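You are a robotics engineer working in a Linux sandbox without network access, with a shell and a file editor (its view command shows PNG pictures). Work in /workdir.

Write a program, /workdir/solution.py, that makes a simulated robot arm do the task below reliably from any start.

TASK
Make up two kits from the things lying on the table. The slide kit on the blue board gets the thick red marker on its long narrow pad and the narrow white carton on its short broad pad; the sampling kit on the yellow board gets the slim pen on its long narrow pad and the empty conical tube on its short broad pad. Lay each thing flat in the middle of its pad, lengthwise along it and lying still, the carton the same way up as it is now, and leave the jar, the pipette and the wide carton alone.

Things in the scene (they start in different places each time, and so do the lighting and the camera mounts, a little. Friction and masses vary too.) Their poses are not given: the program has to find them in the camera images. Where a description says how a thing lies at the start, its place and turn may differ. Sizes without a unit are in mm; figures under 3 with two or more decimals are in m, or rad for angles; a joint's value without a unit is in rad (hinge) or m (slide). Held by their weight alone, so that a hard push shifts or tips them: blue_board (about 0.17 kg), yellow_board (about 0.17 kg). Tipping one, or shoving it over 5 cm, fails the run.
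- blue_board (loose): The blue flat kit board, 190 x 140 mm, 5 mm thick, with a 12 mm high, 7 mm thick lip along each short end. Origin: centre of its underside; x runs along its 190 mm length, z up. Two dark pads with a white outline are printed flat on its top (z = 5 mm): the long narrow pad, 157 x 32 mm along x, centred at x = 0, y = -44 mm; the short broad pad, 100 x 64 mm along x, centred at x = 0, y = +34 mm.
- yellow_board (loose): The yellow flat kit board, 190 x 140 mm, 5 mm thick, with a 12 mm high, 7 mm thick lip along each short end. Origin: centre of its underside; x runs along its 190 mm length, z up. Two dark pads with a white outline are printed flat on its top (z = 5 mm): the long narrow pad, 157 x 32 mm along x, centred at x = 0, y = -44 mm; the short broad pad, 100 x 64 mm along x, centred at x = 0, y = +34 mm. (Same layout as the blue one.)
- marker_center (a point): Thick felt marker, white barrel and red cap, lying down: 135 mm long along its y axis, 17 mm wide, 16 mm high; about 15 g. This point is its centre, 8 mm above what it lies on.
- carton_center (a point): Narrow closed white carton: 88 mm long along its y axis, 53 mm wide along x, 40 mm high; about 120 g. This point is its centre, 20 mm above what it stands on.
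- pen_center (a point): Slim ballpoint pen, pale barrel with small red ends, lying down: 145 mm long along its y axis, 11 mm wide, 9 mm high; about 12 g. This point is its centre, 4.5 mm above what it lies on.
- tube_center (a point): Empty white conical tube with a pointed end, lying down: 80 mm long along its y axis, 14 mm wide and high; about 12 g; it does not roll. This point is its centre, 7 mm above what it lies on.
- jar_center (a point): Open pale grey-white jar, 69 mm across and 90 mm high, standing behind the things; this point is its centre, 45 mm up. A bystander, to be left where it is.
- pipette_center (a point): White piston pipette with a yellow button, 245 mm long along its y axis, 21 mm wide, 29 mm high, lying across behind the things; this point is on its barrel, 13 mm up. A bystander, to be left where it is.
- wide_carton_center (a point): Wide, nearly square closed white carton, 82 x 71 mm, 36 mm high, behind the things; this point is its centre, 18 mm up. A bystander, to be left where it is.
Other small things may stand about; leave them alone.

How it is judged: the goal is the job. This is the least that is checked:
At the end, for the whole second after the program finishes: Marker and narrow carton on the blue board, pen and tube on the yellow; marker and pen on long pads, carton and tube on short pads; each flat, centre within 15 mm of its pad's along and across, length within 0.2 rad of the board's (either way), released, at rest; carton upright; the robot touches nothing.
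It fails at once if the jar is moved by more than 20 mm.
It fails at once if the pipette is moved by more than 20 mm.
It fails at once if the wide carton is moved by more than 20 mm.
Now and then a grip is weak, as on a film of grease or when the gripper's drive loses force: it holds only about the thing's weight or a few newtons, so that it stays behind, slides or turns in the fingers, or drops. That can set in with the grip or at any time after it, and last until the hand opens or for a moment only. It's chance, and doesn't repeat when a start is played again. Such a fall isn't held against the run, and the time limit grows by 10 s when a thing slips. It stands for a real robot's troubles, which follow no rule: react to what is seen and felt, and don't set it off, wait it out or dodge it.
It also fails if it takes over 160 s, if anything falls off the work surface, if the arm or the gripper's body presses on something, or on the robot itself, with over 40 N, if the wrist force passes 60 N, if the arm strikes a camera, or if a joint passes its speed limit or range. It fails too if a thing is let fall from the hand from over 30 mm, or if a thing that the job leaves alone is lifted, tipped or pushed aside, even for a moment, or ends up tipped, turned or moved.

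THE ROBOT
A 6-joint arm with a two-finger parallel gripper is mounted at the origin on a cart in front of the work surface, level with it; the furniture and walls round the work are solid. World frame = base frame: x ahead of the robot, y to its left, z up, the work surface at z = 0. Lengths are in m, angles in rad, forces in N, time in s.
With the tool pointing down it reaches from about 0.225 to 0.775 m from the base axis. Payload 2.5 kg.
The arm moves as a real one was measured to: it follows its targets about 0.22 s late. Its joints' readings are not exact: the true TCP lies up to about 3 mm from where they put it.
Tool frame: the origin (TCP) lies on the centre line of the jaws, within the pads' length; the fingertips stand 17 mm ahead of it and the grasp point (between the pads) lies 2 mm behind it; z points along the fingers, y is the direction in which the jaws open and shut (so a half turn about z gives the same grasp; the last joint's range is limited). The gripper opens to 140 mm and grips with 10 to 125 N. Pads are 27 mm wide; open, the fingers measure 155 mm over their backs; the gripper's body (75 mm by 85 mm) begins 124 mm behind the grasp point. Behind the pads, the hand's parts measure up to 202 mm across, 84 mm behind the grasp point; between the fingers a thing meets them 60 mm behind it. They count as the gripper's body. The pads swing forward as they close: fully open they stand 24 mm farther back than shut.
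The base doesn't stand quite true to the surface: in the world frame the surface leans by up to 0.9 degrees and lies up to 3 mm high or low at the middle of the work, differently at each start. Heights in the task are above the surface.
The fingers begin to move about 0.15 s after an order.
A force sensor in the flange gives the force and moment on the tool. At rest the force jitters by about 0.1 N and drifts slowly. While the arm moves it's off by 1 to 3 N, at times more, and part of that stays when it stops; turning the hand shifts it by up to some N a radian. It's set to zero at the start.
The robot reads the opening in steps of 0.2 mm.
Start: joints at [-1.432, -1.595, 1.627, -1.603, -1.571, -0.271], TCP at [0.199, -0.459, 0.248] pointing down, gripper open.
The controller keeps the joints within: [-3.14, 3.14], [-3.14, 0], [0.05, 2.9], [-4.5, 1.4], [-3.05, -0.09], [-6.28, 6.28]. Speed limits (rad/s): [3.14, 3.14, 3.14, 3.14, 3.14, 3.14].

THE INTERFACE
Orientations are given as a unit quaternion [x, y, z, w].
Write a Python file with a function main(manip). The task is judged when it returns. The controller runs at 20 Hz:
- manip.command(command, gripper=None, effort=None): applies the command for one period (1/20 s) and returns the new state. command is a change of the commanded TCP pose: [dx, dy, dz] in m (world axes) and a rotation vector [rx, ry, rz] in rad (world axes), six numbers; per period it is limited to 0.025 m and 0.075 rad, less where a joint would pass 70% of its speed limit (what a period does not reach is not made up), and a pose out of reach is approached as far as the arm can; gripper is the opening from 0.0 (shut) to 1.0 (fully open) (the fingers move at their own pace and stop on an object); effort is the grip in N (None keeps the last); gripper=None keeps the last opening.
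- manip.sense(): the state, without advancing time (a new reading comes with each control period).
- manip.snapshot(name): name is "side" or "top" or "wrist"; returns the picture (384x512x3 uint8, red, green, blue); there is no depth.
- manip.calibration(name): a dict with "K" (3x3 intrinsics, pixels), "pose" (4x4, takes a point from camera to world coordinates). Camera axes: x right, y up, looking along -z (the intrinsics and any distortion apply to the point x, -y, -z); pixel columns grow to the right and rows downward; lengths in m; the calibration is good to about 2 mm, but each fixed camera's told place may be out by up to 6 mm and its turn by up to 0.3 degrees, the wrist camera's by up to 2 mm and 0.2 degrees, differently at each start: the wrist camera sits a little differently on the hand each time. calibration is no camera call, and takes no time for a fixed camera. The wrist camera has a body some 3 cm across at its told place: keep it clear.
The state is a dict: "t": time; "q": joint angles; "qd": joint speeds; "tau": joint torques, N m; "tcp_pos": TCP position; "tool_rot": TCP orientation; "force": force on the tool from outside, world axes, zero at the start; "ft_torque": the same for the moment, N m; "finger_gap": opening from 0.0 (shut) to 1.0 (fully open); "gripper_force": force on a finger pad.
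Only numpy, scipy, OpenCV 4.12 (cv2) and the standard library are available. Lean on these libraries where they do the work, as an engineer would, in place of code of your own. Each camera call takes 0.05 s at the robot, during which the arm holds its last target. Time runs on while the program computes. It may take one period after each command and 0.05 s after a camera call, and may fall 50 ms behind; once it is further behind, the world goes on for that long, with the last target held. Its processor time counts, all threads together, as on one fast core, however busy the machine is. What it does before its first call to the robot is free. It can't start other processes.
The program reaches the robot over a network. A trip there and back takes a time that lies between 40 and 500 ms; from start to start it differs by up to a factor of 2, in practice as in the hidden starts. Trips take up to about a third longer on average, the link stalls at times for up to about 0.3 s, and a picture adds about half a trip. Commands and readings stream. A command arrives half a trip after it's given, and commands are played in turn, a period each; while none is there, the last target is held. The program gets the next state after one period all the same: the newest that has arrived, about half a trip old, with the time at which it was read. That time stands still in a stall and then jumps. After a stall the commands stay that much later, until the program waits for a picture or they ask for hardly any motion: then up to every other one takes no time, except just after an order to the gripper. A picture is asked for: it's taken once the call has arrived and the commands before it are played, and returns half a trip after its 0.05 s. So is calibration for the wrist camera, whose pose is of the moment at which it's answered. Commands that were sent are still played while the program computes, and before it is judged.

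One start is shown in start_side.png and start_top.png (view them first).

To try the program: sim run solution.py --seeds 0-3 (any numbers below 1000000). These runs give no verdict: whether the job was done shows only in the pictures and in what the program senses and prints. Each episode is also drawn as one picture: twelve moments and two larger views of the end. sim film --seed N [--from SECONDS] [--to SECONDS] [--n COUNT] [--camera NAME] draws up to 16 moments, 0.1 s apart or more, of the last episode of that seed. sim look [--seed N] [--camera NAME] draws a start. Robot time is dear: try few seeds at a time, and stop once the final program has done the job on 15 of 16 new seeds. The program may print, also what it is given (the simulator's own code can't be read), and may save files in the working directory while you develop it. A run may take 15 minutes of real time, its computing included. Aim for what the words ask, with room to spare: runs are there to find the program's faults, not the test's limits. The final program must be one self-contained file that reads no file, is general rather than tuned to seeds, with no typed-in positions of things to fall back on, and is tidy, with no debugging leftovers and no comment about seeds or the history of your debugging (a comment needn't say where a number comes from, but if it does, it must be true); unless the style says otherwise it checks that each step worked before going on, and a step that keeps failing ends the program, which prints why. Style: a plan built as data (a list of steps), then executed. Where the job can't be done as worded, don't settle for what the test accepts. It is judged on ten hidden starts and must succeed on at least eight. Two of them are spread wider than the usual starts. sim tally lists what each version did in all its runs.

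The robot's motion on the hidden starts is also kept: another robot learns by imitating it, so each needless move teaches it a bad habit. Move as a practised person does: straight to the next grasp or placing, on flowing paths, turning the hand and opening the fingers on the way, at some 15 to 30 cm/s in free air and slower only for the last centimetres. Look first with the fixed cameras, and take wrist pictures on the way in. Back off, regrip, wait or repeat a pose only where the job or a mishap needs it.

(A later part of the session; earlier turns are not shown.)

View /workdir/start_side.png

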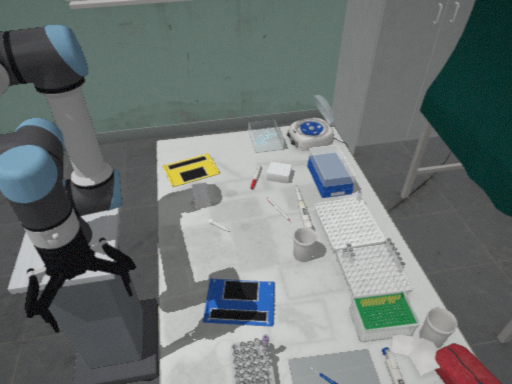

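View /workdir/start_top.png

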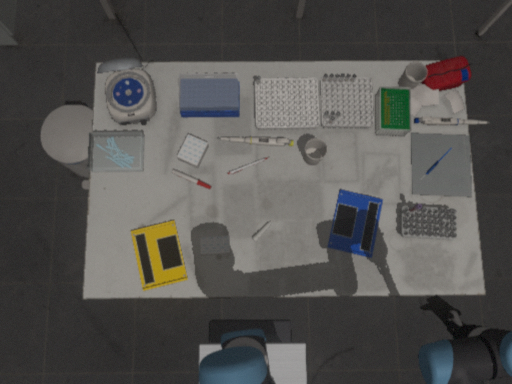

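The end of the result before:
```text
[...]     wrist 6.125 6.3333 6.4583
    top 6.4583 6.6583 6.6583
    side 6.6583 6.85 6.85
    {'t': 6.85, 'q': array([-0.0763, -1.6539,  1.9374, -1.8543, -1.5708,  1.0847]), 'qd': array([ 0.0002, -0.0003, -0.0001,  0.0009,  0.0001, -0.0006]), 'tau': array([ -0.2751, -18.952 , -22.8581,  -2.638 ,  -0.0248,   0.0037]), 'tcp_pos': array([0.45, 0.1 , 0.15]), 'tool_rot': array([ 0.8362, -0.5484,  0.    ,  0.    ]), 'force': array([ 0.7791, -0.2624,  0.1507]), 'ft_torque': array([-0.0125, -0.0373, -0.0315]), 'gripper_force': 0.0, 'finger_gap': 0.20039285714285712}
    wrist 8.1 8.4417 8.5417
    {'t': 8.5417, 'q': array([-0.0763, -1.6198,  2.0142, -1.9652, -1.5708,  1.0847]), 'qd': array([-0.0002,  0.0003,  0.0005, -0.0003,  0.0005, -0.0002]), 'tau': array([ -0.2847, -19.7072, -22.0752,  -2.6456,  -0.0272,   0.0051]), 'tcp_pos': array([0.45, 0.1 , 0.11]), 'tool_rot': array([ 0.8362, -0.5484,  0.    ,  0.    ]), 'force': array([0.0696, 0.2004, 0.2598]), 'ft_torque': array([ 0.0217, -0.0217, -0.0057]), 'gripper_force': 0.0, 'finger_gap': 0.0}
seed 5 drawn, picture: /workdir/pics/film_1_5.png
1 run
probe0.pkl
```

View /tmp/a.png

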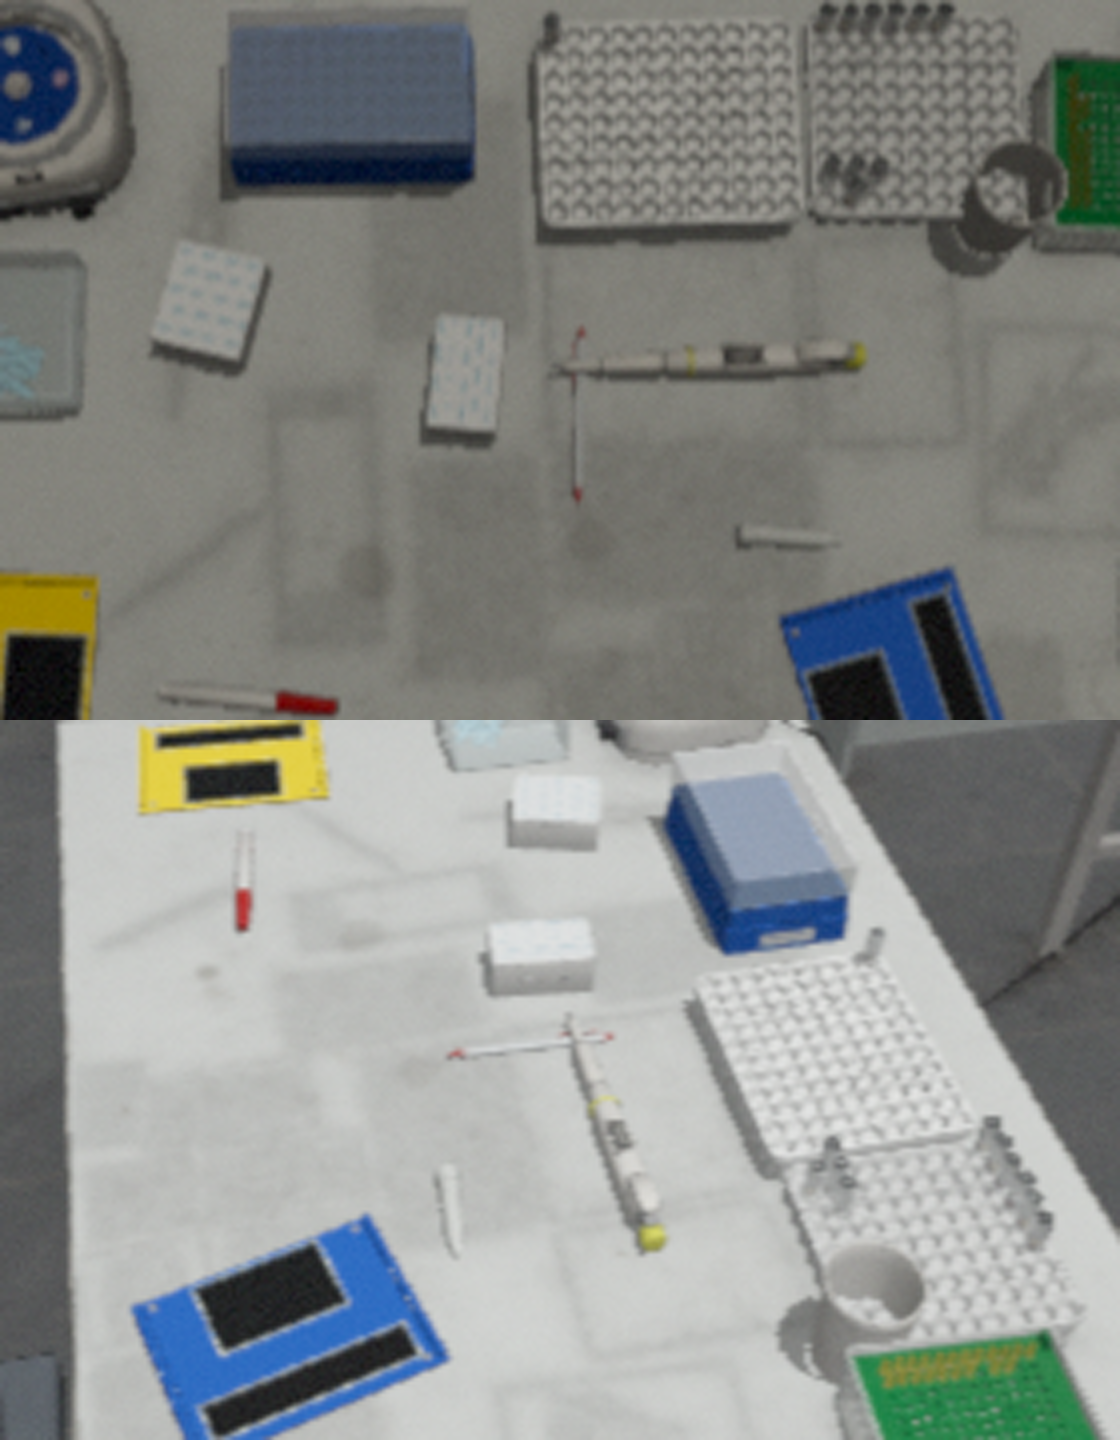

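```bash
cd /workdir; python3 -c "
import pickle,cv2,numpy as np
out,log=pickle.load(open('data/probe0.pkl','rb'))
ims=[o['im'][...,::-1] for o in out]
print([o['n'] for o in out])
cv2.imwrite('/tmp/a.png',cv2.resize(np.vstack([np.hstack([ims[5],ims[6]]),np.hstack([ims[9],ims[1]])]),None,fx=1.7,fy=1.7,interpolation=cv2.INTER_CUBIC))
np.set_printoptions(precision=4,suppress=True)
for p,s in log[:100]: print(s['t'],p,s['tcp_pos'],s['force'],round(s['finger_gap'],3))
d=ims[0].astype(float)-ims[3]; print(d[150:290,100:400].std((0,1)), np.abs(cv2.imread('looks/top_5.png').astype(float)-ims[0]).mean())
d=ims[1].astype(float)-ims[4]; print(d[150:290,180:300].std((0,1)))
"; for s in $(seq 24 71); do for c in top side; do p=$(sim look --seed $s --camera $c | awk '{print $2}'); mv $p looks/${c}_$s.png; done; done; python3 -c "
import cv2,numpy as np
for k in range(2):
  ims=[cv2.putText(cv2.resize(cv2.imread(f'looks/top_{s}.png')[100:310,90:430],None,fx=1.35,fy=1.35,interpolation=cv2.INTER_CUBIC),str(s),(5,270),0,.7,(0,0,255),2) for s in range(24+24*k,48+24*k)]
  cv2.imwrite(f'/tmp/m{k}.png',cv2.convertScaleAbs(np.vstack([np.hstack(ims[i:i+4]) for i in range(0,24,4)]),alpha=1.4))"
```

View /tmp/a.png

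View /tmp/m0.png

View /tmp/m1.png

```text
['top', 'side', 'wrist', 'top', 'side', 'wrist', 'wrist', 'top', 'side', 'wrist']
1.2583 [ 0.1997 -0.4579  0.2482] [ 0.1992 -0.4586  0.2482] [ 0.2598 -0.0078 -0.0664] 1.0
1.3 [ 0.201  -0.456   0.2482] [ 0.1992 -0.4586  0.2482] [-0.0196  0.0439  0.0514] 1.0
1.3583 [ 0.2032 -0.4529  0.2482] [ 0.1992 -0.4586  0.2482] [-0.1136 -0.0096 -0.132 ] 1.0
1.3917 [ 0.2062 -0.4486  0.2482] [ 0.1992 -0.4586  0.2482] [-0.0742 -0.1833 -0.0897] 1.0
1.4583 [ 0.21   -0.4432  0.2483] [ 0.1994 -0.4583  0.2482] [-0.2071 -0.4328  0.0946] 1.0
1.4917 [ 0.2145 -0.4368  0.2483] [ 0.1997 -0.458   0.2482] [-0.1565 -0.6138 -0.0478] 0.958
1.5667 [ 0.2196 -0.4295  0.2483] [ 0.2009 -0.4562  0.2482] [-0.2921 -1.1462 -0.3052] 0.826
1.6083 [ 0.2253 -0.4213  0.2484] [ 0.2022 -0.4544  0.2482] [ 0.2306 -1.1263 -0.3103] 0.752
1.65 [ 0.2316 -0.4123  0.2484] [ 0.2038 -0.452   0.2481] [-0.081  -0.761  -0.6389] 0.676
1.7167 [ 0.2384 -0.4026  0.2485] [ 0.2074 -0.447   0.2482] [-0.3677 -0.9378  0.1201] 0.558
1.7583 [ 0.2457 -0.3922  0.2485] [ 0.2102 -0.4431  0.2482] [-1.0557 -1.7801  0.3177] 0.484
1.8083 [ 0.2534 -0.3811  0.2486] [ 0.2142 -0.4376  0.2483] [-0.4135 -1.0789 -0.3463] 0.407
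1.85 [ 0.2615 -0.3696  0.2486] [ 0.218  -0.4322  0.2483] [ 0.34   -1.3199 -0.4892] 0.401
1.9167 [ 0.2699 -0.3576  0.2487] [ 0.225  -0.4224  0.2484] [ 0.2718 -0.7564  0.2479] 0.4
1.9417 [ 0.2786 -0.3451  0.2488] [ 0.2279 -0.4184  0.2485] [-0.435  -0.9113 -0.1684] 0.4
1.9833 [ 0.2875 -0.3324  0.2488] [ 0.2331 -0.4111  0.2485] [-0.2898 -1.4203  0.4763] 0.4
2.0583 [ 0.2966 -0.3193  0.2489] [ 0.2434 -0.3969  0.2486] [ 0.7089 -1.1821  0.559 ] 0.4
2.1 [ 0.3059 -0.3061  0.249 ] [ 0.2495 -0.3883  0.2487] [ 0.131  -1.4436  0.6694] 0.4
2.1417 [ 0.3152 -0.2927  0.249 ] [ 0.2559 -0.3794  0.2487] [-0.0786  0.3344 -0.1501] 0.4
2.2 [ 0.3246 -0.2793  0.2491] [ 0.2644 -0.3673  0.2488] [-0.5068  0.0837 -0.44  ] 0.4
2.2583 [ 0.334  -0.2659  0.2492] [ 0.2731 -0.355   0.2489] [-0.401  -0.9076 -0.2509] 0.4
2.2667 [ 0.3434 -0.2525  0.2492] [ 0.2744 -0.3532  0.2489] [-0.2765 -1.0279  0.1978] 0.4
2.2667 [ 0.3526 -0.2393  0.2493] [ 0.2744 -0.3532  0.2489] [-0.2765 -1.0279  0.1978] 0.4
2.4 [ 0.3617 -0.2262  0.2494] [ 0.2966 -0.3221  0.249 ] [-0.699  -2.037   0.3734] 0.4
2.4667 [ 0.3707 -0.2135  0.2494] [ 0.3084 -0.3054  0.2491] [-0.067  -0.1264  0.2794] 0.4
2.5167 [ 0.3793 -0.201   0.2495] [ 0.3166 -0.2937  0.2492] [ 0.0663 -0.6582  0.055 ] 0.4
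2.5583 [ 0.3878 -0.189   0.2496] [ 0.323  -0.2844  0.2492] [ 0.4178 -1.3987 -0.5093] 0.4
2.6083 [ 0.3958 -0.1775  0.2496] [ 0.331  -0.273   0.2492] [ 0.3466 -0.8123  0.2939] 0.4
2.6667 [ 0.4035 -0.1664  0.2497] [ 0.3406 -0.2592  0.2493] [ 0.8409 -0.5216  0.8361] 0.4
2.7083 [ 0.4108 -0.156   0.2497] [ 0.3477 -0.2492  0.2493] [ 0.1518 -0.4049  0.2487] 0.4
2.75 [ 0.4176 -0.1463  0.2498] [ 0.3549 -0.239   0.2494] [-0.0981 -0.4244 -0.2921] 0.4
2.7833 [ 0.4239 -0.1373  0.2498] [ 0.3607 -0.2308  0.2494] [ 0.7376 -0.2481  0.8587] 0.4
2.8583 [ 0.4296 -0.1291  0.2499] [ 0.3734 -0.2125  0.2494] [-0.5222 -0.376  -0.1661] 0.4
2.8917 [ 0.4348 -0.1218  0.2499] [ 0.379  -0.2045  0.2495] [ 0.8414 -0.915  -0.4281] 0.4
2.9583 [ 0.4392 -0.1154  0.2499] [ 0.3898 -0.189   0.2496] [ 1.4169 -0.4366  0.2781] 0.4
3.0167 [ 0.443  -0.11    0.2499] [ 0.3987 -0.176   0.2497] [ 0.7374 -0.4735  0.4993] 0.4
3.05 [ 0.446  -0.1057  0.25  ] [ 0.4036 -0.1689  0.2497] [ 0.4289 -0.5462 -1.0435] 0.4
3.1083 [ 0.4482 -0.1026  0.25  ] [ 0.4117 -0.1571  0.2498] [ 0.0011 -0.5165  0.4677] 0.4
3.1583 [ 0.4495 -0.1007  0.25  ] [ 0.4182 -0.1476  0.2499] [ 0.5932 -1.6811  0.7511] 0.4
3.2167 [ 0.45 -0.1   0.25] [ 0.425  -0.1376  0.2499] [ 1.7421 -0.151   0.8847] 0.4
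3.25 [ 0.45 -0.1   0.25] [ 0.4286 -0.1323  0.2499] [-0.1921  0.2994  1.0409] 0.4
3.3083 [ 0.45 -0.1   0.25] [ 0.4341 -0.124   0.25  ] [ 0.2719 -0.2058  0.9973] 0.4
3.3667 [ 0.45 -0.1   0.25] [ 0.4388 -0.117   0.25  ] [0.6118 0.5494 0.3586] 0.4
3.4167 [ 0.45 -0.1   0.25] [ 0.4421 -0.1121  0.25  ] [-0.4304  0.2687 -0.3693] 0.4
3.45 [ 0.45 -0.1   0.25] [ 0.4438 -0.1095  0.25  ] [-0.1468 -0.5338 -0.1595] 0.4
3.5167 [ 0.45 -0.1   0.25] [ 0.4464 -0.1056  0.25  ] [ 0.4613  0.1906 -0.3313] 0.4
3.5667 [ 0.45 -0.1   0.25] [ 0.4476 -0.1037  0.25  ] [ 0.4628 -0.2327  0.0242] 0.4
3.6083 [ 0.45 -0.1   0.25] [ 0.4483 -0.1026  0.25  ] [ 0.0125 -0.224   0.1781] 0.4
3.6667 [ 0.45 -0.1   0.25] [ 0.449  -0.1016  0.25  ] [ 0.2907 -0.3057 -0.2053] 0.4
3.6833 [ 0.45 -0.1   0.25] [ 0.4491 -0.1013  0.25  ] [ 0.2444 -0.4257  0.0733] 0.4
3.6833 [ 0.45 -0.1   0.25] [ 0.4491 -0.1013  0.25  ] [ 0.2444 -0.4257  0.0733] 0.4
3.8083 [ 0.45 -0.1   0.25] [ 0.4497 -0.1004  0.25  ] [-0.0931 -0.7901 -0.0726] 0.4
3.8583 [ 0.45 -0.1   0.25] [ 0.4498 -0.1003  0.25  ] [-0.0788 -1.1775 -0.0075] 0.4
3.9167 [ 0.45 -0.1   0.25] [ 0.4499 -0.1002  0.25  ] [-0.0768 -1.1422 -0.0053] 0.4
4.2833 [ 0.45   -0.099   0.2495] [ 0.45 -0.1   0.25] [ 0.1106 -0.9496  0.245 ] 0.4
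4.3417 [ 0.45   -0.0961  0.248 ] [ 0.45 -0.1   0.25] [-0.0683 -0.9076  0.374 ] 0.4
4.3833 [ 0.45   -0.0914  0.2457] [ 0.45 -0.1   0.25] [-0.2945 -1.0958  0.3004] 0.4
4.4333 [ 0.45   -0.0852  0.2426] [ 0.45 -0.1   0.25] [-0.0122 -1.1836  0.2565] 0.4
4.4833 [ 0.45   -0.0776  0.2388] [ 0.45   -0.0997  0.2498] [-0.1152 -0.9073  0.3395] 0.4
4.5417 [ 0.45   -0.0688  0.2344] [ 0.45   -0.0986  0.2493] [-0.0329 -1.3528  0.3226] 0.329
4.5917 [ 0.45   -0.0589  0.2294] [ 0.45   -0.0968  0.2483] [ 0.7432 -2.1127  0.5084] 0.24
4.6417 [ 0.45   -0.0481  0.2241] [ 0.4501 -0.0938  0.2469] [ 0.6999 -1.036   0.3229] 0.201
4.6917 [ 0.45   -0.0367  0.2184] [ 0.4502 -0.0895  0.2447] [ 0.6063 -0.9092  0.4082] 0.2
4.7333 [ 0.45   -0.0248  0.2124] [ 0.4502 -0.085   0.2425] [ 0.3066 -0.1806  0.646 ] 0.2
4.775 [ 0.45   -0.0125  0.2062] [ 0.4503 -0.0796  0.2398] [-0.5032 -1.3443  0.5606] 0.2
4.825 [0.45 0.   0.2 ] [ 0.4504 -0.072   0.236 ] [-0.6155 -0.5998 -0.3625] 0.2
4.8833 [0.45   0.0125 0.1938] [ 0.4506 -0.0618  0.2309] [-0.97    0.122  -0.2224] 0.2
4.9333 [0.45   0.0248 0.1876] [ 0.4507 -0.0521  0.226 ] [-0.5016 -0.4182  0.3691] 0.2
4.9833 [0.45   0.0367 0.1816] [ 0.4509 -0.0416  0.2208] [-0.3963 -0.9594  0.2712] 0.2
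5.0333 [0.45   0.0481 0.1759] [ 0.451  -0.0305  0.2152] [0.4529 0.1566 0.1747] 0.2
5.075 [0.45   0.0589 0.1706] [ 0.4511 -0.0209  0.2104] [ 0.0042  0.8808 -0.0393] 0.2
5.125 [0.45   0.0688 0.1656] [ 0.4512 -0.0091  0.2045] [ 1.2285 -0.1569  0.5484] 0.2
5.1833 [0.45   0.0776 0.1612] [0.4513 0.0048 0.1975] [ 0.7548 -0.9403  0.9156] 0.2
5.2333 [0.45   0.0852 0.1574] [0.4513 0.0167 0.1916] [ 0.6144 -0.6252  0.1629] 0.2
5.2917 [0.45   0.0914 0.1543] [0.4513 0.0302 0.1848] [-0.189   0.0352 -0.6069] 0.2
5.3417 [0.45   0.0961 0.152 ] [0.4512 0.0413 0.1793] [ 0.5078  0.7234 -1.0438] 0.2
5.375 [0.45   0.099  0.1505] [0.4512 0.0484 0.1757] [-0.1307  0.4295 -0.5394] 0.2
5.4417 [0.45 0.1  0.15] [0.451  0.0616 0.1691] [ 0.0865 -0.0834 -1.0225] 0.2
5.4833 [0.45 0.1  0.15] [0.4509 0.069  0.1655] [ 0.4904 -0.4665 -0.6977] 0.2
5.5417 [0.45 0.1  0.15] [0.4507 0.078  0.1609] [ 0.7825  0.2328 -0.5227] 0.2
5.5917 [0.45 0.1  0.15] [0.4505 0.0844 0.1577] [ 1.1422  0.1279 -0.7201] 0.2
5.6417 [0.45 0.1  0.15] [0.4504 0.0893 0.1553] [-0.0684  0.2106 -0.1697] 0.2
5.6667 [0.45 0.1  0.15] [0.4503 0.0912 0.1544] [ 0.0879 -0.1647 -0.6621] 0.2
5.7333 [0.45 0.1  0.15] [0.4502 0.095  0.1525] [0.7857 0.1928 0.4383] 0.2
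5.7917 [0.45 0.1  0.15] [0.4501 0.0969 0.1515] [ 0.1786 -0.6158  0.1143] 0.2
5.8333 [0.45 0.1  0.15] [0.4501 0.0979 0.1511] [-0.066  -0.7739  0.405 ] 0.2
5.8833 [0.45 0.1  0.15] [0.45   0.0986 0.1507] [ 0.2206 -0.336   0.4742] 0.2
5.9417 [0.45 0.1  0.15] [0.45   0.0992 0.1504] [ 0.138  -0.1189  0.0387] 0.2
5.9833 [0.45 0.1  0.15] [0.45   0.0994 0.1503] [ 0.2799 -0.2057  0.3937] 0.2
6.0333 [0.45 0.1  0.15] [0.45   0.0996 0.1502] [ 0.5296 -0.2848 -0.0292] 0.2
6.0917 [0.45 0.1  0.15] [0.45   0.0998 0.1501] [ 0.5903 -0.202  -0.051 ] 0.2
6.125 [0.45 0.1  0.15] [0.45   0.0998 0.1501] [ 0.6244 -0.3382  0.2431] 0.2
6.8917 [0.45   0.1    0.1492] [0.45 0.1  0.15] [ 0.483  -0.2569  0.3077] 0.2
6.9333 [0.45  0.1   0.147] [0.45 0.1  0.15] [ 0.63   -0.4533  0.1269] 0.2
7.0 [0.45   0.1    0.1437] [0.45 0.1  0.15] [ 0.6082 -0.2706  0.2062] 0.2
7.0417 [0.45   0.1    0.1396] [0.45 0.1  0.15] [ 0.513  -0.2238  0.3041] 0.2
7.1 [0.45  0.1   0.135] [0.45   0.1    0.1497] [ 0.7125 -0.4835  0.4106] 0.194
7.1417 [0.45 0.1  0.13] [0.4501 0.1    0.1492] [ 0.3626 -0.6291  0.3244] 0.13
7.1917 [0.45  0.1   0.125] [0.4501 0.1    0.148 ] [ 0.2491 -0.3875  1.0106] 0.04
7.2333 [0.45   0.1    0.1204] [0.4501 0.1    0.1464] [ 0.1147 -0.4491  0.4678] 0.002
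[2.3011 2.0865 2.1399] 2.103176540798611
[1.4908 1.4749 1.4995]
```

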